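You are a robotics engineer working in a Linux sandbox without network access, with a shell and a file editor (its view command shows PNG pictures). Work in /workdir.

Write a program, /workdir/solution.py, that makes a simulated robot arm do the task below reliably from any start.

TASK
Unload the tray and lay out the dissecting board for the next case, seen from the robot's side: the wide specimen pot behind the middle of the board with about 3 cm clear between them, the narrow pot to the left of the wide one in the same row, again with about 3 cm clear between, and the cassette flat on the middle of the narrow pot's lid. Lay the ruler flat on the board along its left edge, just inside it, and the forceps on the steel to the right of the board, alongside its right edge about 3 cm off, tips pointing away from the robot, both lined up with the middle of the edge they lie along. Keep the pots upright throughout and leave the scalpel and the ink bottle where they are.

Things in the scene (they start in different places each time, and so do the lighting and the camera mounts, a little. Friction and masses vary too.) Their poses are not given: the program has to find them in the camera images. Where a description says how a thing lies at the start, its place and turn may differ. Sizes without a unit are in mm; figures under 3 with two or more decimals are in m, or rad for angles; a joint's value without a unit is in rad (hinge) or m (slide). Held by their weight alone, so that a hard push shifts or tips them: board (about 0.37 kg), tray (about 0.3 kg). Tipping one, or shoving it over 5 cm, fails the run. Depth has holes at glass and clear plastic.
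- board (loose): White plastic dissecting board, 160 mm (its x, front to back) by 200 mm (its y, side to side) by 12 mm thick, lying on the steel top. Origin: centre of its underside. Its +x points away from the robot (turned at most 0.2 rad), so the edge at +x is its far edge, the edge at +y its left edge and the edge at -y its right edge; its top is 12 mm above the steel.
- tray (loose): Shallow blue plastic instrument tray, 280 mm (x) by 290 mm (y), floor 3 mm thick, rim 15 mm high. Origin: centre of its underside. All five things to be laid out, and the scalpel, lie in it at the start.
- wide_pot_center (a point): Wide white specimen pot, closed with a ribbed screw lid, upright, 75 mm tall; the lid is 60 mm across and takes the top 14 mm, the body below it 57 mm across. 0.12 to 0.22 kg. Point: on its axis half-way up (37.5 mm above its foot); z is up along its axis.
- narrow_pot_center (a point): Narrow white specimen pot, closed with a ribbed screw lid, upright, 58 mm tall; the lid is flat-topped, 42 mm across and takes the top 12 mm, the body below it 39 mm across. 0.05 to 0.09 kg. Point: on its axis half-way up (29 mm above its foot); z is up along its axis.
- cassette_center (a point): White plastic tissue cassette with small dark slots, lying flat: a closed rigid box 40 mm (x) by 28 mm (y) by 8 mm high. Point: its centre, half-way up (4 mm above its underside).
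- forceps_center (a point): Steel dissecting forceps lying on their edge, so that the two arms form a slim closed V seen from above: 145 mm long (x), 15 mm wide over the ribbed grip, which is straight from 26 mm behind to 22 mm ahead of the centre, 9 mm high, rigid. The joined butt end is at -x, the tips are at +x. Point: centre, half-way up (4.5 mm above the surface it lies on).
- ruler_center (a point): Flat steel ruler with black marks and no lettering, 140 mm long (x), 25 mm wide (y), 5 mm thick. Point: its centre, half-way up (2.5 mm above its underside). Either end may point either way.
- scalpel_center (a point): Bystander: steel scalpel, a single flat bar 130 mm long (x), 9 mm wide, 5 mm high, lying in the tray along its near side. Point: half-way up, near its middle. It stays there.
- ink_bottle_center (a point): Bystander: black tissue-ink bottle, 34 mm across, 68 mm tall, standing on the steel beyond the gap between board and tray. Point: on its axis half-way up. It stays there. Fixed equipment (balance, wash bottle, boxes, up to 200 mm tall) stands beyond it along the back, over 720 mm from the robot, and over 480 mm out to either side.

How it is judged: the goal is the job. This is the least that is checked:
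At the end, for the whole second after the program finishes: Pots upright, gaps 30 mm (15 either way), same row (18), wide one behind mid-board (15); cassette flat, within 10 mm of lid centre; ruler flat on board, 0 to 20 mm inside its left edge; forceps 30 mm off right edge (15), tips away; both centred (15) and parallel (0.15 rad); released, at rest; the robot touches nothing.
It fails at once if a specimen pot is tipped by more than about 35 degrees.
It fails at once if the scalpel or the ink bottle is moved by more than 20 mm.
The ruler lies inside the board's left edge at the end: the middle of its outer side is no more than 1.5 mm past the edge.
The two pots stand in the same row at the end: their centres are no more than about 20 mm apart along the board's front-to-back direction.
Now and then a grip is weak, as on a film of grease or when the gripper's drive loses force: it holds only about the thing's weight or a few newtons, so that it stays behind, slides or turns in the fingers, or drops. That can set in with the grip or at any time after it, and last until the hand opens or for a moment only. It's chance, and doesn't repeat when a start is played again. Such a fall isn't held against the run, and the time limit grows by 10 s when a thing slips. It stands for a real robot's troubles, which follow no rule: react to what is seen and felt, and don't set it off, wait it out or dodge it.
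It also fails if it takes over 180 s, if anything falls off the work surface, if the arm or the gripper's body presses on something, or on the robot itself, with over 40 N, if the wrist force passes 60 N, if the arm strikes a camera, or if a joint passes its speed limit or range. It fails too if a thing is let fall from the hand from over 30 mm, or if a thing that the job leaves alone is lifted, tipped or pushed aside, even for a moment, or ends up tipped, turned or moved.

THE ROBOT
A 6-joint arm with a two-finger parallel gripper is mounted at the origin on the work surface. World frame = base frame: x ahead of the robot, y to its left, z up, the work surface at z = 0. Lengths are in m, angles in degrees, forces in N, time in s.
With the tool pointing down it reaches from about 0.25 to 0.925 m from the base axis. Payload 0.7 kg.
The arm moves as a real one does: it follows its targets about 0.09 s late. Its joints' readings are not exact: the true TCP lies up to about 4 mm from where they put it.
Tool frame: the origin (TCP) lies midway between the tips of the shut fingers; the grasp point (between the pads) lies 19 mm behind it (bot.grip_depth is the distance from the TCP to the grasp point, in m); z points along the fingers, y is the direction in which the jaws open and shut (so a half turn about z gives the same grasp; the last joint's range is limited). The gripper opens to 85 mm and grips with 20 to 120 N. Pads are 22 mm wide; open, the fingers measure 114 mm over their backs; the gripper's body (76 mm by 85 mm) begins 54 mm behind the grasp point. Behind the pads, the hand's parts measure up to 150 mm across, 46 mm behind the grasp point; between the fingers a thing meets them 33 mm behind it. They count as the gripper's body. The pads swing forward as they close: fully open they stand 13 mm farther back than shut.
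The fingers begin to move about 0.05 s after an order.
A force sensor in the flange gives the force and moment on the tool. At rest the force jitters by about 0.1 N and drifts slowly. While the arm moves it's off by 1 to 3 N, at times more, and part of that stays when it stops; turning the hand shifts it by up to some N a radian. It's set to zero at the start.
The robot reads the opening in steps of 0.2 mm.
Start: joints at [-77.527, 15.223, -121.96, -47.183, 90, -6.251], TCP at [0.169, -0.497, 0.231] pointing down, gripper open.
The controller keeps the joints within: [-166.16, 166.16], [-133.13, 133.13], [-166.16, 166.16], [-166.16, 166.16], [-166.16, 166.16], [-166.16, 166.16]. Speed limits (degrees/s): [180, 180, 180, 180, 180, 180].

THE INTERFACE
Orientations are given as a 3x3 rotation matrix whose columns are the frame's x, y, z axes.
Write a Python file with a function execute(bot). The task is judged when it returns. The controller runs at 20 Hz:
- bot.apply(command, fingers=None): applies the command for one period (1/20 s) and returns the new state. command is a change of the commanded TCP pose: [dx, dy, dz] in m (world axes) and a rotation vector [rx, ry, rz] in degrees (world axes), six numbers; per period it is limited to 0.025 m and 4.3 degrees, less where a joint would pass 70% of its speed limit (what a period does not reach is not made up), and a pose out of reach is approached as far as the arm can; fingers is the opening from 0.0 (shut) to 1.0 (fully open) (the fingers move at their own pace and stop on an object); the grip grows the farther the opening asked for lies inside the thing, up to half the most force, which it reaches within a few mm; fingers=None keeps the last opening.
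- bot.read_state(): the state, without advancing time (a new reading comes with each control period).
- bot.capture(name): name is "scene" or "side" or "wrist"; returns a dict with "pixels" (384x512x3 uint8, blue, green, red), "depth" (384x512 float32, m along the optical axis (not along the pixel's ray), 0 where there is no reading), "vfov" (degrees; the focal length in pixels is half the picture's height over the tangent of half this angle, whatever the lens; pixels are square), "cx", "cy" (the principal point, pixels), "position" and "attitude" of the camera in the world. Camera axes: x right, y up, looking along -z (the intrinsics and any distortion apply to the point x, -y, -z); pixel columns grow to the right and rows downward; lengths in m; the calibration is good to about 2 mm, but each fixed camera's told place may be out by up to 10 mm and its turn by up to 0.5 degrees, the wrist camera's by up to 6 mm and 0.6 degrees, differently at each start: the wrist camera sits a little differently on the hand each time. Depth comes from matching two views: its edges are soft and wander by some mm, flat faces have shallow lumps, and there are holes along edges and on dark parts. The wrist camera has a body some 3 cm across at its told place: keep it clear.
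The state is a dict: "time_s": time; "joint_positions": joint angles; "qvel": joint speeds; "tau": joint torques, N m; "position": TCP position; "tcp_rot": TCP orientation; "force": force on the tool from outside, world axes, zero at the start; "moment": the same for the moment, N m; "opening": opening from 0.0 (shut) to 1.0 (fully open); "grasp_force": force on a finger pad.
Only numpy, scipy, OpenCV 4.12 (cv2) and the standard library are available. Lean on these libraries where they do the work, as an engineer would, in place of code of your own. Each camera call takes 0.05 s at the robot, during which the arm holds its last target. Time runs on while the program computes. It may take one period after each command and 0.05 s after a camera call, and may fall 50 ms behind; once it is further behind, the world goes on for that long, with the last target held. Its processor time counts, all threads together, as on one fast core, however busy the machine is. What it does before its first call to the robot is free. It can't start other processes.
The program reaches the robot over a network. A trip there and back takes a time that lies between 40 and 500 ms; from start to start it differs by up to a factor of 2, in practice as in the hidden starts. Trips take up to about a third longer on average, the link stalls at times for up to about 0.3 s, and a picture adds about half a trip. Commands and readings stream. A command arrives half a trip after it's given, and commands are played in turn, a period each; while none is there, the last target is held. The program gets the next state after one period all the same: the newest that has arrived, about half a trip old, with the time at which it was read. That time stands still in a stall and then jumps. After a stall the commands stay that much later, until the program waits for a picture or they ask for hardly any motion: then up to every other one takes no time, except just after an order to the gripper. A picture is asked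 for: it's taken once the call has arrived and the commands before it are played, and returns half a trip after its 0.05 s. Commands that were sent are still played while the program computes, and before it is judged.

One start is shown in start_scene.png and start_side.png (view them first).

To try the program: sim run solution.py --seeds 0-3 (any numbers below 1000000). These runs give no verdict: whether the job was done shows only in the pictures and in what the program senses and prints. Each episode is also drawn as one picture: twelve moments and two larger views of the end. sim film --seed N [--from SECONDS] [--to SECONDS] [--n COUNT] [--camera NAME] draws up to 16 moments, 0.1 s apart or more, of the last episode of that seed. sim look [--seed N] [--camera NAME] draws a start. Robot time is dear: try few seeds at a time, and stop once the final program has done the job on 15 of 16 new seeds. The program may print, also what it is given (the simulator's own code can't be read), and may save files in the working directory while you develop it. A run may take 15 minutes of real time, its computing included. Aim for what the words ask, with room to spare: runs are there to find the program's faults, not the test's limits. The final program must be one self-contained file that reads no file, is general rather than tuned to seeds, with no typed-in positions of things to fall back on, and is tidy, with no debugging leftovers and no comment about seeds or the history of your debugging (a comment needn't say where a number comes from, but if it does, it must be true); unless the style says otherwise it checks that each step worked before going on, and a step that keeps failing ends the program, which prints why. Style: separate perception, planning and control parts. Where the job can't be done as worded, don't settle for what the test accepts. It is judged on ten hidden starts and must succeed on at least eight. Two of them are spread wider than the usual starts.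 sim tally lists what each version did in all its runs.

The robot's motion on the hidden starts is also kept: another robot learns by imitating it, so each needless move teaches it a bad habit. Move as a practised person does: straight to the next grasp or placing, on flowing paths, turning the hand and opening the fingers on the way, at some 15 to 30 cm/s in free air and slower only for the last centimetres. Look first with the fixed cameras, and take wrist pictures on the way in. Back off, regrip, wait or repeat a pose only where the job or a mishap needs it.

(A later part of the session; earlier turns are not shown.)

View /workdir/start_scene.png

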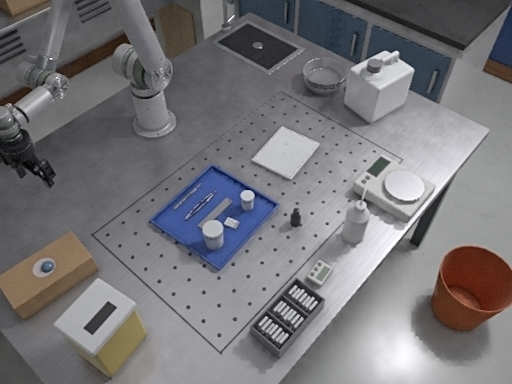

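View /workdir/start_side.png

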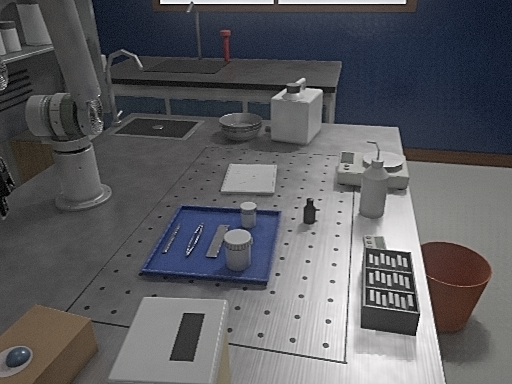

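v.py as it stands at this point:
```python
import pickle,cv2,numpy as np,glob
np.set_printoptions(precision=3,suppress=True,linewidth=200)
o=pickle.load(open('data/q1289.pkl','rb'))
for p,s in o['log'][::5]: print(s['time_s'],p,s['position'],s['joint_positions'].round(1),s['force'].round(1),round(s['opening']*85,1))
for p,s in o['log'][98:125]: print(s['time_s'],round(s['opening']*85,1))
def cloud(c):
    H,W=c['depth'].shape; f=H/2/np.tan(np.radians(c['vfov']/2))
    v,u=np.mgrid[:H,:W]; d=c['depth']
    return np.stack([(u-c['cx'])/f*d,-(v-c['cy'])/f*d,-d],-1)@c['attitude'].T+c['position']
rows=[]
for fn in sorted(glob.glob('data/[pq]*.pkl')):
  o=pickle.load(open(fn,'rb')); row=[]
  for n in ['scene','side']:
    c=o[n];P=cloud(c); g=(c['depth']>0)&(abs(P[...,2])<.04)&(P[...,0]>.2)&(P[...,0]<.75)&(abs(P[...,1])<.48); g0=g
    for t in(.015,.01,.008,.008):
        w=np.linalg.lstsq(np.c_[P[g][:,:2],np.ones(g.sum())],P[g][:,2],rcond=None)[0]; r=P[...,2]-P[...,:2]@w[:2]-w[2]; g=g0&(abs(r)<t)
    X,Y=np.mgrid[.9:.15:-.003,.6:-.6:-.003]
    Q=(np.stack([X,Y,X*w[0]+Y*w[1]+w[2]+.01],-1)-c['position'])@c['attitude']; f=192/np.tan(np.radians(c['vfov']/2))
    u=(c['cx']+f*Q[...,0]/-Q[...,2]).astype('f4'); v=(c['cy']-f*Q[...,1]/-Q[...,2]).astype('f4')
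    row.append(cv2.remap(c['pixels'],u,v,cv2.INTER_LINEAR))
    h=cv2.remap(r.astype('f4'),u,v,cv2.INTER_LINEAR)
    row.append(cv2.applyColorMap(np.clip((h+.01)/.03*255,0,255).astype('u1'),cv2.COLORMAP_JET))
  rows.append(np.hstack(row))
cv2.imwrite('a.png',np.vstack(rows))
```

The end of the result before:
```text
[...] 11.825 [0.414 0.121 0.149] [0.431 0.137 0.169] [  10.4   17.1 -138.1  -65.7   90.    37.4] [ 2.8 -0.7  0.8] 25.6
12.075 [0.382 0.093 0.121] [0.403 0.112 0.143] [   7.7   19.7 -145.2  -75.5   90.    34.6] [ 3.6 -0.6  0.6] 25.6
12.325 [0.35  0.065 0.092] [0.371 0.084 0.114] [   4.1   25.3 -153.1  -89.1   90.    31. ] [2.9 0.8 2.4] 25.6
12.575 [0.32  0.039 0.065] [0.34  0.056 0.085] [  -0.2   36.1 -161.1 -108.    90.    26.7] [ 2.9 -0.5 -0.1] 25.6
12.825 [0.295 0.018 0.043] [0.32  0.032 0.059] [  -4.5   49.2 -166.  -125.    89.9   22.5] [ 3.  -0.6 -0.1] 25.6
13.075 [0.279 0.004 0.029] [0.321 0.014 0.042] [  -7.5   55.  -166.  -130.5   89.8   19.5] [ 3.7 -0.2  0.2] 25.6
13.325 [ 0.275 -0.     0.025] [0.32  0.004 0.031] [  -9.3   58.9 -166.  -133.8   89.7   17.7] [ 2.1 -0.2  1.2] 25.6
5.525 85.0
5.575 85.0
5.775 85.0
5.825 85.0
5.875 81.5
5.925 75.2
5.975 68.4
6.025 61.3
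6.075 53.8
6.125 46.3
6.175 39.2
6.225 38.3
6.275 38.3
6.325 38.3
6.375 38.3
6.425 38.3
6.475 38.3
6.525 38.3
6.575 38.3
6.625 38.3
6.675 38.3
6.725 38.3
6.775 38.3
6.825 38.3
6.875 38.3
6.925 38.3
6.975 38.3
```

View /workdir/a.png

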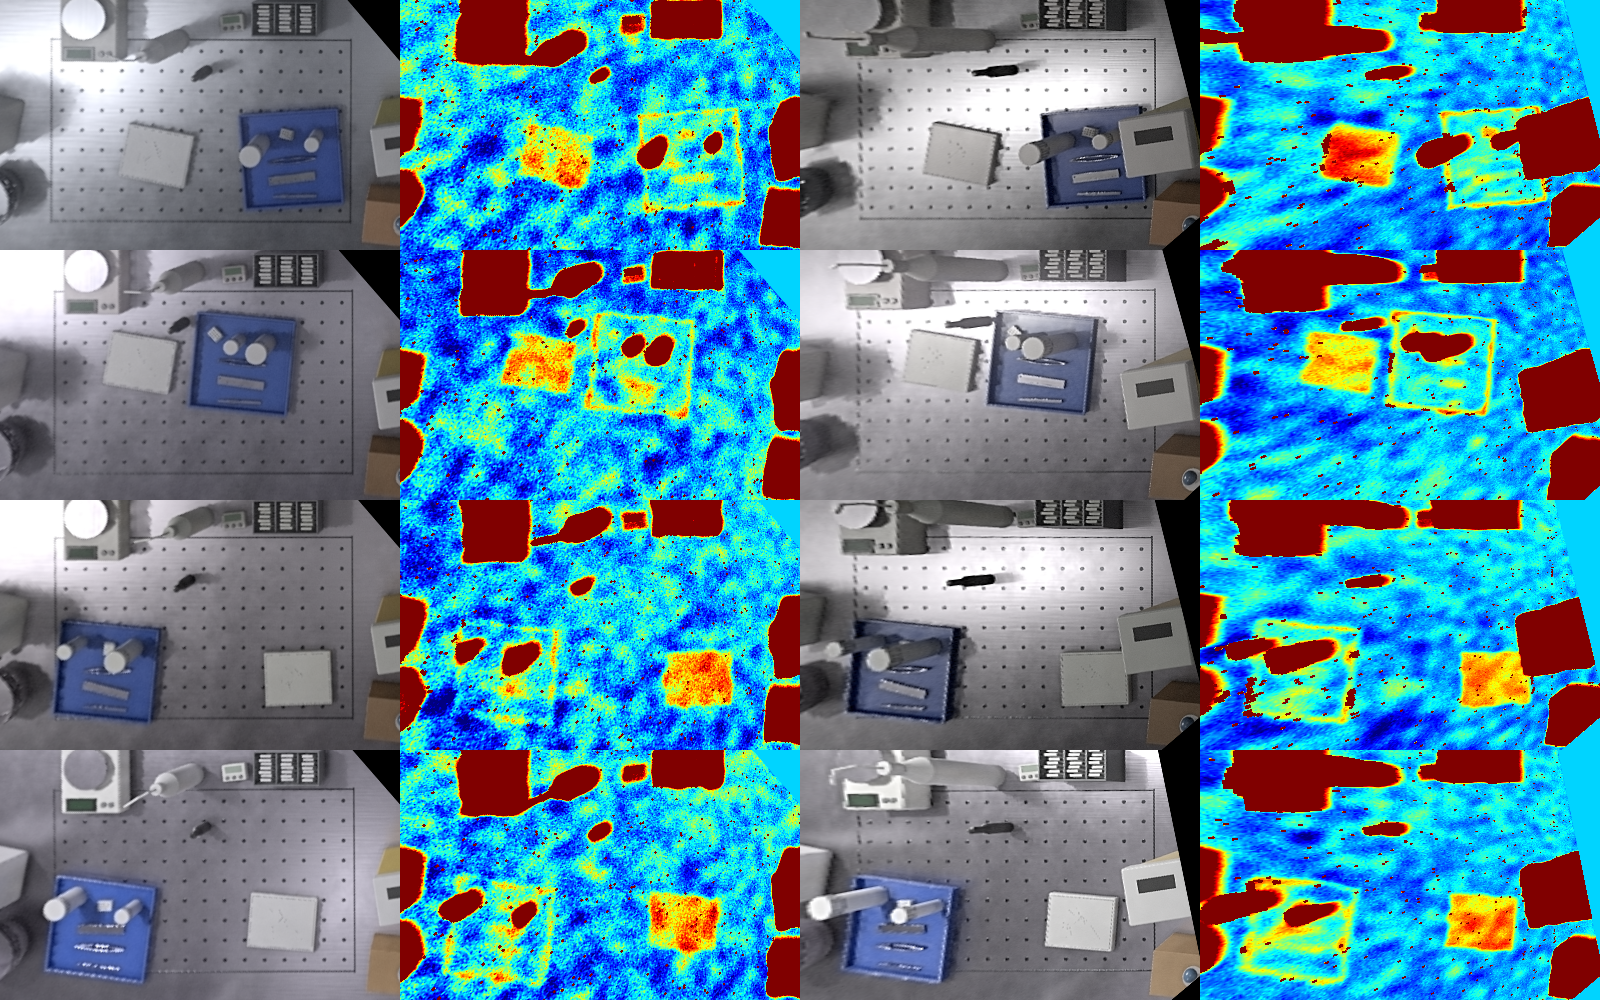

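```bash
cd /workdir; cat > v.py <<'E'
import pickle,cv2,numpy as np,glob
np.set_printoptions(precision=4,suppress=True,linewidth=200)
A=[];b=[];lat=[]
for fn in sorted(glob.glob('data/[pq]*.pkl')):
  o=pickle.load(open(fn,'rb'))
  for p,s in o['log']:
    q=np.radians(s['joint_positions']); P=s['position']-0.25*s['tcp_rot'][:,2]-[0,0,.25]
    r=P[0]*np.cos(q[0])+P[1]*np.sin(q[0]); lat.append(-P[0]*np.sin(q[0])+P[1]*np.cos(q[0]))
    A+=[[np.sin(q[1]),np.sin(q[1]-q[2]),1,0],[np.cos(q[1]),np.cos(q[1]-q[2]),0,1]]; b+=[r,P[2]]
w=np.linalg.lstsq(np.array(A),b,rcond=None)[0]; print(w,np.std(np.array(A)@w-b),np.mean(lat),np.std(lat))
rows=[]
for fn in sorted(glob.glob('data/[pq]*.pkl')):
  o=pickle.load(open(fn,'rb'))
  for k in ('w0','w1'):
    c=o[k]; px=c['pixels'].astype('f4'); bl=(px[...,0]-px[...,2])/(px[...,0]+px[...,2]+10)
    box={'p0w0':(330,183,0),'p0w1':(355,212,0),'q1289w0':(255,114,0),'q1289w1':(247,197,1),'q2822w0':(250,117,0),'q2822w1':(246,205,1),'q2886w0':(235,168,0),'q2886w1':(319,220,1)}[fn[5:-4]+k]
    d=c['depth']; 
    def cr(I):
        J=I[box[1]-100:box[1]+100,box[0]-22:box[0]+22] if box[2] else I[box[1]-22:box[1]+22,box[0]-100:box[0]+100]
        return cv2.resize(np.rot90(J,-1).copy() if box[2] else J,None,fx=3.3,fy=3.3,interpolation=cv2.INTER_NEAREST)
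    H,W=d.shape; f=H/2/np.tan(np.radians(c['vfov']/2)); v,u=np.mgrid[:H,:W]
    Z=(np.stack([(u-c['cx'])/f*d,-(v-c['cy'])/f*d,-d],-1)@c['attitude'].T+c['position'])[...,2]; z=cr(Z); z-=np.median(z)
    rows.append(np.hstack([cr(c['pixels']),cv2.applyColorMap(np.clip(cr(bl)*600,0,255).astype('u1'),cv2.COLORMAP_JET),cv2.applyColorMap(np.clip(z/.01*255,0,255).astype('u1'),cv2.COLORMAP_JET)]))
cv2.imwrite('a.png',np.vstack(rows))
E
python3 v.py
```

View /workdir/a.png

```text
[0.4626 0.3442 0.1664 0.0376] 0.000642481639536016 0.0571734586983066 3.3410831090859395e-05
```

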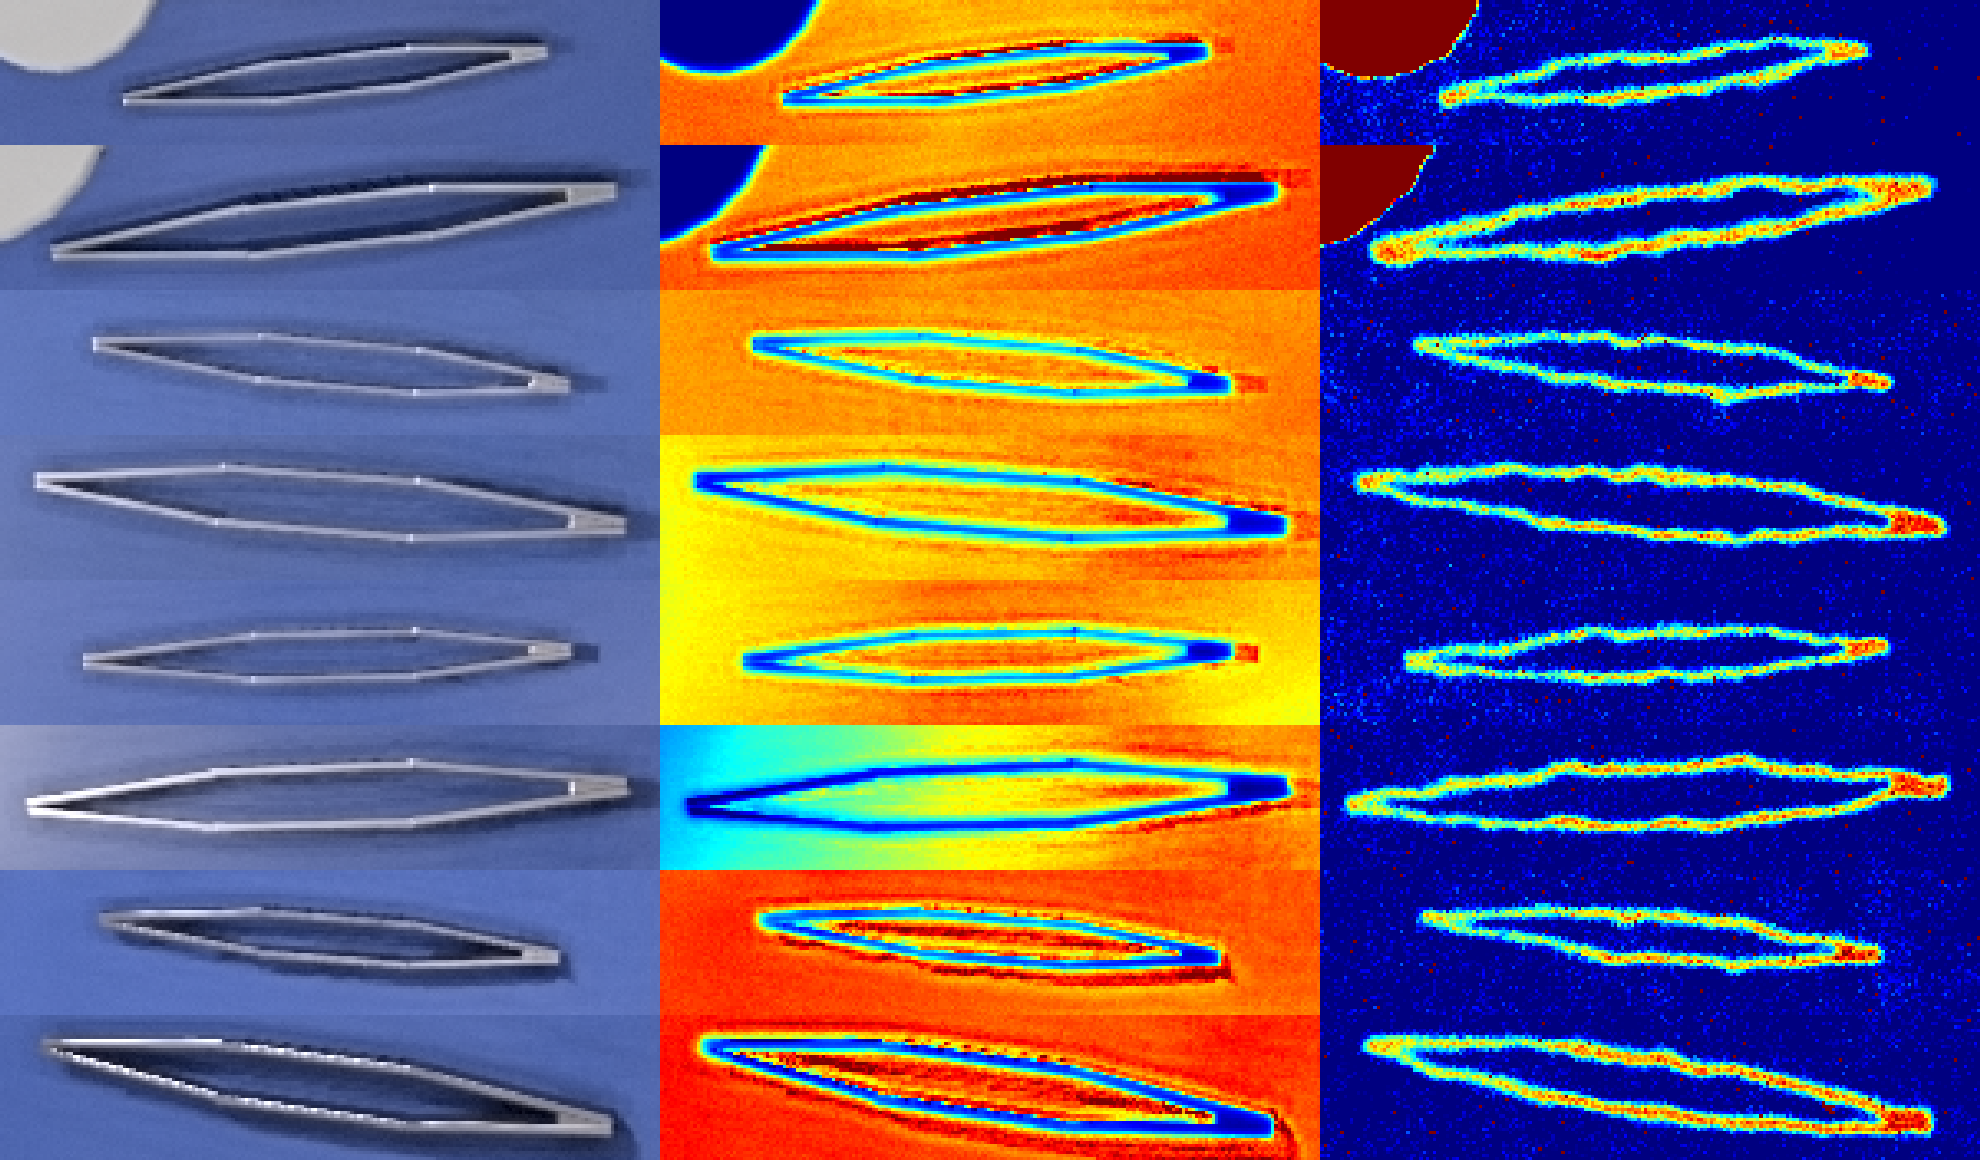

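```bash
cd /workdir; cat > solution.py <<'E'
"""Unload the instrument tray and lay out the dissecting board.

The file has four parts: a model of the bench, perception (pictures to poses),
planning (poses to grasps and paths) and control (paths to commands, and the
job itself).  Units are metres, radians and seconds.  The tool always points
down, so a hand pose is the array (x, y, z, yaw), yaw being the heading of the
tool's x axis.
"""
from collections import deque
from dataclasses import dataclass, replace

import cv2
import numpy as np
from scipy.ndimage import gaussian_filter1d
from scipy.spatial.transform import Rotation

cv2.setNumThreads(1)


class StepFailed(Exception):
    """A step cannot be done; the message says why."""


# =============================================================================
# MODEL
# =============================================================================

PERIOD = 0.05
FULL_OPENING = 0.085
TRAY_FLOOR = 0.003
TRAY_WALL = 0.006
PAD_HALF_WIDTH = 0.011
PAD_LENGTH = 0.0377


def wrap(angle, period=2 * np.pi):
    return (angle + period / 2) % period - period / 2


def rot2(angle):
    c, s = np.cos(angle), np.sin(angle)
    return np.array([[c, -s], [s, c]])


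def pad_retraction(opening):
    """How far the fingertips stand behind the TCP, as they swing on their links."""
    link, offset = 0.057, 0.005
    return 0.94 * (np.sqrt(link**2 - offset**2) - np.sqrt(link**2 - (opening / 2 - offset)**2))


@dataclass(frozen=True)
class Shape:
    name: str
    length: float
    width: float
    height: float
    symmetry: float = np.pi     # the turn that leaves it looking the same; 0 if round

    @property
    def round(self):
        return self.symmetry == 0


BOARD = Shape("board", 0.160, 0.200, 0.012)
TRAY = Shape("tray", 0.280, 0.290, 0.015)
WIDE_POT = Shape("wide pot", 0.060, 0.060, 0.075, 0)
NARROW_POT = Shape("narrow pot", 0.042, 0.042, 0.058, 0)
CASSETTE = Shape("cassette", 0.040, 0.028, 0.008)
RULER = Shape("ruler", 0.140, 0.025, 0.005)
FORCEPS = Shape("forceps", 0.145, 0.015, 0.009, 2 * np.pi)
SCALPEL = Shape("scalpel", 0.130, 0.009, 0.005)


@dataclass(frozen=True)
class Body:
    """A shape at a pose."""
    shape: Shape
    xy: np.ndarray
    yaw: float = 0.0
    z: float = 0.0                  # of the middle of its underside
    slope: tuple = (0.0, 0.0)       # of its top, along its own x and y

    @property
    def top(self):
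        return self.z + self.shape.height

    @property
    def sag(self):
        """How far its lowest edge lies below the middle of its underside."""
        drop = np.abs(self.slope) * [self.shape.length / 2, self.shape.width / 2]
        return np.hypot(*drop) if self.shape.round else drop.sum()

    def to_world(self, local):
        return self.xy + np.asarray(local) @ rot2(self.yaw).T

    def to_local(self, xy):
        return (xy - self.xy) @ rot2(self.yaw)

    def outline(self, grow=0.0):
        half = np.array([self.shape.length, self.shape.width]) / 2 + grow
        if self.shape.round:
            turn = np.linspace(0, 2 * np.pi, 24, endpoint=False)
            return self.to_world(half * np.c_[np.cos(turn), np.sin(turn)])
        return self.to_world(half * [[1, 1], [-1, 1], [-1, -1], [1, -1]])


class HeightMap:
    """Heights above the steel on a grid over the workspace."""
    CELL = 0.002
    CORNER = np.array([0.1, -0.7])
    SIZE = (450, 700)

    def __init__(self, cells=None):
        self.cells = np.zeros(self.SIZE, np.float32) if cells is None else cells.copy()

    def index(self, xy):
        ij = np.rint((xy - self.CORNER) / self.CELL).astype(int)
        return ij[..., 0].clip(0, self.SIZE[0] - 1), ij[..., 1].clip(0, self.SIZE[1] - 1)

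    def at(self, xy):
        return self.cells[self.index(xy)]

    def fill(self, outline, height):
        corners = np.rint((outline - self.CORNER)[:, ::-1] / self.CELL * 16).astype(np.int32)
        cv2.fillConvexPoly(self.cells, corners, float(height), shift=4)

    def points(self, path_xy, reach, stride=1):
        """The cells that stand above the steel within reach of a path, as x, y, z."""
        (i0, i1), (j0, j1) = self.index(np.array([path_xy.min(0) - reach, path_xy.max(0) + reach]))
        patch = self.cells[i0:i1, j0:j1]
        if stride > 1:
            patch = cv2.dilate(patch, np.ones((stride, stride), np.uint8))
        i, j = np.nonzero(patch[::stride, ::stride])
        i, j = i * stride, j * stride
        return np.c_[self.CORNER + self.CELL * np.c_[i + i0, j + j0], patch[i, j]]


class Bench:
    """What is known of the work surface: the bodies on it and the fixed equipment."""

    def __init__(self, equipment):
        self.equipment = equipment
        self.bodies = {}

    def __getitem__(self, shape):
        return self.bodies[shape]

    def put(self, body):
        self.bodies[body.shape] = body

    def remove(self, shape):
        self.bodies.pop(shape, None)

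    def heights(self, without=None, grow=0.0, equipment=False):
        heights = HeightMap()
        for body in sorted(self.bodies.values(), key=lambda b: (b.shape != TRAY, b.top)):
            if body.shape != without:
                heights.fill(body.outline(grow), body.top + body.sag)
                if body.shape == TRAY:
                    heights.fill(body.outline(-TRAY_WALL - grow), TRAY_FLOOR)
        if equipment:
            np.maximum(heights.cells, self.equipment.cells, out=heights.cells)
        return heights


# =============================================================================
# PERCEPTION
# =============================================================================

MM = 0.001      # the cell of the top-down grids on which outlines are matched


def focal_length(shot):
    return shot["depth"].shape[0] / 2 / np.tan(np.radians(shot["vfov"]) / 2)


def camera_points(shot, stride=1):
    """The depth picture as points in the camera's frame, and which of them are real."""
    depth = shot["depth"][::stride, ::stride]
    row, column = np.indices(depth.shape, np.float32) * stride
    focal = focal_length(shot)
    points = np.dstack([(column - shot["cx"]) / focal * depth, (shot["cy"] - row) / focal * depth, -depth])
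    return points, depth > 0


def fit_plane(xy, z, bands):
    """Robust z = a x + b y + c, refitted on the points within each band in turn."""
    design = np.c_[xy, np.ones(len(z))]
    plane = np.array([0.0, 0.0, np.median(z)])
    for band in bands:
        near = np.abs(z - design @ plane) < band
        if near.sum() >= 10:
            plane = np.linalg.lstsq(design[near], z[near], rcond=None)[0]
    return plane


def levelling(plane):
    """The rotation that lays a fitted plane level."""
    return Rotation.from_rotvec([-plane[1], plane[0], 0]).as_matrix()


def blueness(pixels):
    blue, red = pixels[..., 0].astype(np.float32), pixels[..., 2].astype(np.float32)
    return (blue - red) / (blue + red + 10)


def draw_template(shape):
    """Weights for matching a shape's top face: positive on it, negative around it."""
    margin, fine = 6, 4
    length, width = shape.length / MM, shape.width / MM
    size = np.array([2 * int(length / 2 + margin) + 1, 2 * int(width / 2 + margin) + 1])
    x, y = (np.indices(size * fine) + 0.5) / fine - size[:, None, None] / 2
    if shape.round:
        inside = np.hypot(x, y) < length / 2
    else:
        inside = (np.abs(x) < length / 2) & (np.abs(y) < width / 2)
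    if shape == FORCEPS:
        arm = np.interp(x, [-length / 2, -26, 22, length / 2], [1.0, width / 2 - 1, width / 2 - 1, 1.0])
        inside = (np.abs(x) < length / 2) & (np.abs(np.abs(y) - arm) < 1.75)
    face = cv2.resize(inside.astype(np.float32), tuple(size[::-1]), interpolation=cv2.INTER_AREA)
    if shape in (BOARD, TRAY):
        return (2 * face - 1) / face.size
    around = (1 - face) * cv2.dilate(face, cv2.getStructuringElement(cv2.MORPH_ELLIPSE, (2 * margin + 1,) * 2))
    return (face / face.sum() - around / around.sum()) / 2


TEMPLATES = {shape: draw_template(shape)
             for shape in (BOARD, TRAY, WIDE_POT, NARROW_POT, CASSETTE, RULER, FORCEPS, SCALPEL)}


def top_down_grid(frame, half_size, cell=MM):
    """World xy of a grid laid out along a body's axes."""
    steps = np.ceil(np.asarray(half_size) / cell).astype(int)
    x, y = np.mgrid[-steps[0]:steps[0] + 1, -steps[1]:steps[1] + 1] * cell
    return frame.to_world(np.dstack([x, y]))


def match_outline(evidence, frame, reach, turn, cell=MM):
    """Find frame's shape in an evidence grid (+1 thing, -1 not, 0 unseen) laid out along frame.

    Returns the body, its score (1 at best) and how much the score falls for a
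    5 mm shift in the least telling direction.
    """
    template = TEMPLATES[frame.shape]
    middle = (np.array(evidence.shape) - 1) / 2

    def scan(centre, turns, span, step):
        """Best of all shifts up to span about centre and the given turns, in steps of step."""
        shrink = step / MM
        weights = cv2.resize(template, None, fx=1 / shrink, fy=1 / shrink, interpolation=cv2.INTER_AREA) * shrink**2
        source = cv2.GaussianBlur(evidence, (0, 0), 0.5 * step / cell)
        shifts = int(np.ceil(span / step))
        size = np.array(weights.shape) + 2 * shifts
        best = None
        for angle in turns:
            linear = rot2(angle) * step / cell
            origin = middle + centre / cell - linear @ ((size - 1) / 2)
            patch = cv2.warpAffine(source, np.c_[linear[::-1, ::-1], origin[::-1]], tuple(size[::-1]),
                                   flags=cv2.INTER_LINEAR | cv2.WARP_INVERSE_MAP)
            scores = cv2.matchTemplate(patch, weights, cv2.TM_CCORR)
            peak = np.array(np.unravel_index(scores.argmax(), scores.shape))
            if best is None or scores.max() > best[0].max():
                best = scores, peak, centre + rot2(angle) @ ((peak - shifts) * step), angle
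        return best

    def turns(about, span, step):
        count = 0 if frame.shape.round else int(round(span / step))
        return about + step * np.arange(-count, count + 1)

    coarse = 0.004 if frame.shape in (BOARD, TRAY) else 0.002
    coarse_turn = 3 * coarse / max(frame.shape.length, 0.05) if coarse < 0.004 else 0.04
    _, _, centre, angle = scan(np.zeros(2), turns(0, turn, coarse_turn), reach, coarse)
    scores, peak, centre, angle = scan(centre, turns(angle, 0.75 * coarse_turn, coarse_turn / 4), 0.008, MM)
    beside = (peak + 5 * np.array([[1, 0], [-1, 0], [0, 1], [0, -1]])).clip(0, len(scores) - 1)
    firmness = scores.max() - scores[beside[:, 0], beside[:, 1]].max()
    return replace(frame, xy=frame.to_world(centre), yaw=frame.yaw + angle), scores.max(), firmness


class View:
    """A picture with its depth as world points."""

    def __init__(self, shot, position, attitude, scale):
        self.shot, self.position, self.attitude = shot, position, attitude
        points, self.valid = camera_points(shot)
        self.points = (points @ (scale * attitude.T) + position).astype(np.float32)

    def sample(self, image, xy, z):
        """An image's values where the world points (xy, z) appear; NaN outside the picture."""
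        rays = (xy - self.position[:2]) @ self.attitude[:2] + np.multiply.outer(z - self.position[2], self.attitude[2])
        zoom = focal_length(self.shot) / np.maximum(-rays[..., 2], 1e-3)
        column = (self.shot["cx"] + zoom * rays[..., 0]).astype(np.float32)
        row = (self.shot["cy"] - zoom * rays[..., 1]).astype(np.float32)
        return cv2.remap(image, column, row, cv2.INTER_LINEAR, borderValue=(np.nan,) * 3)

    def seen_points(self):
        return np.where(self.valid[..., None], self.points, np.float32(np.nan))


def fixed_view(shot):
    """The view of a fixed camera, with its tilt and depth scale corrected on the steel top."""
    points, valid = camera_points(shot, 4)
    position, attitude = np.array(shot["position"]), np.array(shot["attitude"])
    world = points[valid] @ attitude.T + position
    steel = world[in_work_area(world) & (np.abs(world[:, 2]) < 0.05)]
    plane = fit_plane(steel[:, :2] - position[:2], steel[:, 2], (0.02, 0.012, 0.008, 0.008))
    return View(shot, position, levelling(plane) @ attitude, position[2] / (position[2] - plane[2]))


def in_work_area(points):
    return (points[..., 0] > 0.15) & (points[..., 0] < 0.78) & (np.abs(points[..., 1]) < 0.52)


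def first_look(scene_shot, side_shot):
    """A rough bench from the fixed cameras: the tray, the board and whatever else stands up."""
    views = [fixed_view(scene_shot), fixed_view(side_shot)]
    tray = find_tray(views[0])
    on_tray = HeightMap()
    on_tray.fill(tray.outline(0.025), 1)

    equipment = HeightMap()
    for view in views:
        depth = view.shot["depth"]
        jump = cv2.morphologyEx(cv2.medianBlur(depth, 3), cv2.MORPH_GRADIENT, np.ones((3, 3), np.uint8))
        points = view.points[view.valid & (jump < 0.025)]
        points = points[(points[:, 2] > 0.032) & (points[:, 2] < 0.215) & (points[:, 0] > 0.22)]
        points = points[on_tray.at(points[:, :2]) == 0]
        np.maximum.at(equipment.cells, equipment.index(points[:, :2]), points[:, 2])
    equipment.cells = cv2.dilate(equipment.cells, cv2.getStructuringElement(cv2.MORPH_ELLIPSE, (11, 11)))

    frame, cell = Body(BOARD, np.array([0.47, 0.0])), 0.004
    grid = top_down_grid(frame, (0.3, 0.52), cell)
    evidence = np.zeros(grid.shape[:2], np.float32)
    for view in views:
        height = view.sample(view.seen_points(), grid, BOARD.height)[..., 2]
        evidence += np.where(height < 0.03, np.clip(2 * height / BOARD.height - 1, -1.5, 1.5), 0) / len(views)
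    evidence[on_tray.at(grid) > 0] = -1
    board, score, _ = match_outline(evidence, frame, 0.44, 0.24, cell)
    if score < 0.2:
        raise StepFailed("the fixed cameras do not show the board")

    bench = Bench(equipment)
    bench.put(tray)
    bench.put(board)
    return bench


def find_tray(view):
    """The tray as the largest blue patch low on the work area."""
    blue = (blueness(cv2.blur(view.shot["pixels"], (3, 3))) > 0.17) & view.valid
    blue &= in_work_area(view.points) & (np.abs(view.points[..., 2]) < 0.035)
    blue = cv2.morphologyEx(blue.astype(np.uint8), cv2.MORPH_CLOSE, np.ones((3, 3), np.uint8))
    count, labels, stats, _ = cv2.connectedComponentsWithStats(blue)
    if count < 2 or stats[1:, cv2.CC_STAT_AREA].max() < 1000:
        raise StepFailed("the scene camera does not show the tray")
    patch = (labels == 1 + stats[1:, cv2.CC_STAT_AREA].argmax()) & view.valid
    centre, _, angle = cv2.minAreaRect(view.points[patch][:, :2].copy())
    return Body(TRAY, np.array(centre), wrap(np.radians(angle), np.pi / 2))


def densest(values, spread=0.0005):
    """The value that most of the samples share."""
    if len(values) < 20:
        raise StepFailed("the wrist camera does not show the finger pads")
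    counts, edges = np.histogram(values, np.arange(values.min() - 0.002, values.max() + 0.002, 0.0001))
    peak = edges[gaussian_filter1d(counts.astype(float), spread / 0.0001).argmax()]
    return values[np.abs(values - peak) < 2 * spread].mean()


class WristCamera:
    """The wrist camera's true place on the hand, from one picture at rest with the hand open.

    The steel top gives its tilt; the inner, front and upper faces of the two
    pads give its offset, its roll and the scale of its depth.
    """

    def __init__(self, shot, state):
        hand_position, hand = np.array(state["position"]), np.array(state["tcp_rot"])
        self.told_offset = hand.T @ (shot["position"] - hand_position)
        self.told_turn = hand.T @ shot["attitude"]
        points, valid = camera_points(shot)

        world = points[::3, ::3][valid[::3, ::3]] @ shot["attitude"].T + shot["position"]
        steel = world[np.abs(world[:, 2]) < 0.015]
        plane = fit_plane(steel[:, :2], steel[:, 2], (0.006, 0.003, 0.002, 0.002))
        turn = hand.T @ levelling(plane) @ shot["attitude"]

        opening = FULL_OPENING * state["opening"]
        faces = np.array([self.pad_faces(points @ turn.T + self.told_offset, valid, side, opening)
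                          for side in (-1, 1)])
        gap = faces[1, 1] - faces[0, 1]
        roll = Rotation.from_rotvec([0, 0, (faces[1, 0] - faces[0, 0]) / gap]).as_matrix()
        self.scale = opening / gap
        self.turn = roll @ turn
        true_middle = np.array([PAD_HALF_WIDTH, 0, -PAD_LENGTH - pad_retraction(opening)])
        self.offset = true_middle - self.scale * roll @ (faces.mean(0) - self.told_offset)

    @staticmethod
    def pad_faces(tool, valid, side, opening):
        """x of one pad's front face, y of its inner face and z of its upper face."""
        x, y, z = np.moveaxis(tool, -1, 0)
        outward, height = side * y - opening / 2, -z - pad_retraction(opening)
        pad = valid & (np.abs(x) < 0.02) & (np.abs(outward - 0.003) < 0.012) & (height > 0.008) & (height < 0.031)
        inner = densest(outward[pad])
        outward = outward - inner
        between = valid & (outward > 0.002) & (outward < 0.006)
        front = densest(x[pad & between])
        upper = densest(z[between & (x < front - 0.002) & (x > front - 0.008) & (np.abs(height - PAD_LENGTH) < 0.009)])
        return front, side * (inner + opening / 2), upper

    def view(self, shot, opening, bench):
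        hand = shot["attitude"] @ self.told_turn.T
        hand_position = shot["position"] - hand @ self.told_offset
        return WristView(shot, self, hand_position, hand, opening, bench)


class WristView(View):
    """A wrist picture, levelled on the known surfaces and with the hand masked out."""

    def __init__(self, shot, camera, hand_position, hand, opening, bench):
        super().__init__(shot, hand_position + hand @ camera.offset, hand @ camera.turn, camera.scale)
        self.bench = bench

        x, y, z = np.moveaxis((self.points - hand_position.astype(np.float32)) @ hand.astype(np.float32), -1, 0)
        height = -z - pad_retraction(opening)
        aside = np.abs(y) - opening / 2
        fingers = (np.abs(x) < 0.014) & (aside > -0.001) & (aside < 0.02) & (height > 0.001)
        links = (np.abs(x) < 0.045) & (np.abs(y) < 0.085) & (height > 0.034)
        own = cv2.morphologyEx((self.valid & (fingers | links)).astype(np.uint8), cv2.MORPH_OPEN, np.ones((2, 2)))
        self.valid &= cv2.dilate(own, np.ones((9, 9), np.uint8)) == 0

        points = self.points[::4, ::4][self.valid[::4, ::4]]
        support = bench.heights().at(points[:, :2])
        low = (support <= BOARD.height) & (np.abs(points[:, 2] - support) < 0.008)
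        plane = fit_plane(points[low, :2] - hand_position[:2], (points[:, 2] - support)[low], (0.004, 0.002, 0.0015))
        self.points[..., 2] -= (self.points[..., :2] - hand_position[:2]) @ plane[:2] + plane[2]
        self.height_error = plane[2]        # of the arm's readings, at this place
        self.position = self.position - [0, 0, plane[2]]
        self.hand = np.r_[hand_position - [0, 0, plane[2]], np.arctan2(hand[1, 0], hand[0, 0])]
        self.seen = self.seen_points()

    def locate_tray(self, guess):
        grid = top_down_grid(guess, (0.19, 0.195), 0.002)
        low = self.sample(self.seen, grid, TRAY.height)[..., 2] < 0.02
        blue = self.sample(blueness(self.shot["pixels"]), grid, TRAY.height) > 0.12
        tray, score, _ = match_outline((low * (2.0 * blue - 1)).astype(np.float32), guess, 0.035, 0.12, 0.002)
        return tray if score > 0.3 else None

    def locate_board(self, guess, reach, turn):
        """The board, if enough of its edges are in view to fix it in both directions."""
        grid = top_down_grid(guess, np.array([BOARD.length, BOARD.width]) / 2 + reach + 0.02)
        points = self.sample(self.seen, grid, BOARD.height)
        height = points[..., 2]
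        evidence = np.where(height < BOARD.height + 0.008, np.clip((height - BOARD.height / 2) / 0.003, -1, 1), 0)
        others = self.bench.heights(without=BOARD, grow=0.005).at(grid) > 0
        evidence[others & (evidence > 0)] = 0
        board, _, firmness = match_outline(evidence.astype(np.float32), guess, reach, turn)
        return board if firmness > 0.005 else None

    def locate(self, guess, reach, turn):
        """A thing within reach and turn of a guess, lying or held, or None.

        It is first sought among all that rises above the known surfaces, then
        matched again on a thin slice through its measured top.
        """
        shape = guess.shape
        cell = MM if reach < 0.05 else 2 * MM
        half = np.array([shape.length, shape.width]) / 2
        half = half + half[::-1] * min(turn, 1.0) + reach + 0.012
        grid = top_down_grid(guess, half, cell)
        points = self.sample(self.seen, grid, guess.top)
        support = self.bench.heights(without=shape, grow=0.004)
        rise = points[..., 2] - support.at(np.nan_to_num(points[..., :2]))
        threshold = shape.height - 0.009 if shape.round else 0.0028
        hidden = np.isnan(rise) | (points[..., 2] > guess.top + 0.03)
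        evidence = np.where(hidden, 0, np.clip((rise - threshold) / 0.0015, -1, 1))
        body, score, _ = match_outline(evidence.astype(np.float32), guess, reach, turn, cell)
        if score < 0.2:
            return None

        body = self.measure_top(body, points[evidence > 0.5])
        if body is None:
            return None
        grid = top_down_grid(body, np.array([shape.length, shape.width]) / 2 + 0.025)
        top = body.top + body.to_local(grid) @ body.slope
        points = self.sample(self.seen, grid, top)
        above = points[..., 2] - top
        evidence = np.where(above < 0.006, np.clip((above + min(0.55 * shape.height, 0.005)) / 0.0015, -1, 1), 0)
        body, score, _ = match_outline(evidence.astype(np.float32), body, 0.012, 0.1)
        if score < 0.35:
            return None
        return self.measure_top(body, points[evidence > 0.5])

    @staticmethod
    def measure_top(body, points):
        """The body with its height and slope fitted to the points on its top face."""
        shape, local = body.shape, body.to_local(points[:, :2])
        half = np.array([shape.length, shape.width]) / 2
        if shape.round:
            inside = np.linalg.norm(local, axis=1) < half[0] - 0.004
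        else:
            inside = (np.abs(local) < half - (0 if shape == FORCEPS else 0.003)).all(1)
        if inside.sum() < 20:
            return None
        local, z = local[inside], points[inside, 2]
        if shape.width < 0.02:
            local = local * [1, 0]
        plane = fit_plane(local, z, (0.05, 0.006, 0.003))
        if shape == FORCEPS:        # soft depth edges leave only the crests of the thin arms at full height
            plane[2] += np.percentile(z - local @ plane[:2] - plane[2], 92)
        drop = np.abs(plane[:2]) * half
        return replace(body, z=plane[2] - shape.height, slope=tuple(np.where(drop > 0.002, plane[:2], 0)))

    def butt_evidence(self, forceps):
        """Positive if the forceps' butt is at their -x end: it is solid where the tips have a slit."""
        grey = cv2.cvtColor(self.shot["pixels"], cv2.COLOR_BGR2GRAY).astype(np.float32)
        along, across = np.mgrid[0.003:0.0115:0.0005, -0.004:0.0041:0.0005]
        solidity = []
        for end in (-1, 1):
            local = np.dstack([end * (FORCEPS.length / 2 - along), across])
            xy, top = forceps.to_world(local), forceps.top + local @ forceps.slope
            below = top - self.sample(self.seen, xy, top)[..., 2]
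            if np.isfinite(below).mean() < 0.6:
                return 0.0
            bulk = np.nanmean(np.clip(1 - below / FORCEPS.height, 0, 1))
            shade = self.sample(grey, xy, top)
            flanks = np.minimum(np.maximum.accumulate(shade, 1), np.maximum.accumulate(shade[:, ::-1], 1)[:, ::-1])
            slit = np.mean(((flanks - shade) / (flanks + 10))[:, 4:-4].max(1))
            solidity.append(bulk - slit)
        return solidity[0] - solidity[1]


def take_stock(view, bench):
    """Find the tray and all that lies in it; returns the evidence for the forceps' heading."""
    tray = view.locate_tray(bench[TRAY])
    if tray is None:
        raise StepFailed("the wrist camera does not show the tray")
    bench.put(tray)
    for shape in (WIDE_POT, NARROW_POT, RULER, CASSETTE, SCALPEL, FORCEPS):
        guess, reach, turn = Body(shape, tray.xy, tray.yaw + np.pi / 2, TRAY_FLOOR), 0.125, np.pi / 2
        if shape == SCALPEL:
            guess, reach, turn = replace(guess, xy=tray.to_world([-0.11, 0])), 0.045, 0.4
        body = view.locate(guess, reach, turn)
        if body is not None:
            bench.put(body)


# =============================================================================
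# PLANNING
# =============================================================================
E
cat > t.py <<'E'
import pickle,glob,time,numpy as np,cv2
from solution import *
np.set_printoptions(precision=2,suppress=True,linewidth=200)
def fmt(b): return 'None' if b is None else f"{b.shape.name:10s} {b.xy*1000} yaw {np.degrees(b.yaw):.1f} z {b.z*1000:.1f} {np.array(b.slope)}"
ims=[]
for fn in sorted(glob.glob('data/[pq]*.pkl')):
    o=pickle.load(open(fn,'rb')); print('==',fn)
    t=time.process_time(); bench=first_look(o['scene'],o['side']); t1=time.process_time()
    cam=WristCamera(o['wrist'],o['s0']); print('t',t1-t,time.process_time()-t1,cam.scale,cam.offset*1000)
    print(fmt(bench[TRAY]),'\n',fmt(bench[BOARD]))
    t=time.process_time(); v=cam.view(o['w0'],.085,bench); t1=time.process_time(); take_stock(v,bench); print('t',t1-t,time.process_time()-t1,v.height_error*1000)
    for b in bench.bodies.values(): print(' ',fmt(b))
    print('butt',v.butt_evidence(bench[FORCEPS]))
    ims.append(cv2.applyColorMap(np.clip(np.sqrt(bench.heights(equipment=True).cells/.2)*255,0,255).astype('u1')[::-1,::-1],cv2.COLORMAP_JET))
    for k in (1,2,3):
        if 'w%d'%k not in o: continue
        v=cam.view(o['w%d'%k],o['ws%d'%k]['opening']*.085,bench); print(k,'herr',v.height_error*1000)
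        if k==3 or fn=='data/p0.pkl' and k==2: 
            t=time.process_time();print(fmt(v.locate_board(bench[BOARD],.035,.2)),time.process_time()-t); continue
        for s,b in bench.bodies.items():
            if s in(TRAY,BOARD): continue
            t=time.process_time(); n=v.locate(b,.012,.12); t=time.process_time()-t
            print('   ',fmt(n), '' if n is None else (n.xy-b.xy)*1000, '%.3f'%t, v.butt_evidence(n) if s==FORCEPS and n else '')
cv2.imwrite('a.png',np.vstack([np.hstack(ims[:2]),np.hstack(ims[2:])]))
E
OMP_NUM_THREADS=1 OPENBLAS_NUM_THREADS=1 python3 t.py
```

View /workdir/a.png

```text
== data/p0.pkl
t 0.16787230099999984 0.030783734000000118 0.9946021464910594 [  74.11  -11.59 -140.29]
tray       [ 423.75 -274.58] yaw 3.8 z 0.0 [0. 0.] 
 board      [438.76 122.64] yaw -12.0 z 0.0 [0. 0.]
t 0.021939300999999967 0.558507919 0.45801128641554073
  tray       [ 435.54 -271.42] yaw 4.4 z 0.0 [0. 0.]
  board      [438.76 122.64] yaw -12.0 z 0.0 [0. 0.]
  wide pot   [ 475.73 -181.07] yaw 94.4 z 2.5 [0. 0.]
  narrow pot [ 502.49 -346.51] yaw 94.4 z 2.7 [0. 0.]
  ruler      [ 372.39 -275.67] yaw 98.1 z 3.1 [0. 0.]
  cassette   [ 504.97 -258.3 ] yaw 73.8 z 2.7 [0. 0.]
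  scalpel    [ 318.95 -283.08] yaw 92.4 z 2.8 [0. 0.]
  forceps    [ 427.83 -274.35] yaw 96.2 z 0.8 [0. 0.]
butt 0.5027776336501273
1 herr 0.3237033806387744
    wide pot   [ 475.65 -180.08] yaw 94.4 z 2.5 [0. 0.] [-0.08  1.  ] 0.016 
    narrow pot [ 501.34 -344.59] yaw 94.4 z 2.6 [0. 0.] [-1.15  1.92] 0.013 
    ruler      [ 372.25 -274.68] yaw 98.1 z 3.0 [0. 0.] [-0.14  0.99] 0.086 
    cassette   [ 504.97 -258.3 ] yaw 73.8 z 2.9 [0. 0.] [0. 0.] 0.041 
    scalpel    [ 318.9  -282.08] yaw 92.4 z 2.8 [0. 0.] [-0.04  1.  ] 0.053 
    forceps    [ 427.72 -273.36] yaw 96.2 z 1.8 [0. 0.] [-0.11  0.99] 0.078 0.549647143541722
2 herr 0.4470588854698852
board      [438.95 129.68] yaw -10.3 z 0.0 [0. 0.] 0.09905931399999979
== data/q1289.pkl
Traceback (most recent call last):
  File "/workdir/t.py", line 9, in <module>
    cam=WristCamera(o['wrist'],o['s0']); print('t',t1-t,time.process_time()-t1,cam.scale,cam.offset*1000)
  File "/workdir/solution.py", line 388, in __init__
    faces = np.array([self.pad_faces(points @ turn.T + self.told_offset, valid, side, opening)
                      ~~~~~~~~~~~~~~^^^^^^^^^^^^^^^^^^^^^^^^^^^^^^^^^^^^^^^^^^^^^^^^^^^^^^^^^^
  File "/workdir/solution.py", line 407, in pad_faces
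    upper = densest(z[between & (x < front - 0.002) & (x > front - 0.008) & (np.abs(height - PAD_LENGTH) < 0.009)])
  File "/workdir/solution.py", line 363, in densest
    raise StepFailed("the wrist camera does not show the finger pads")
solution.StepFailed: the wrist camera does not show the finger pads
```

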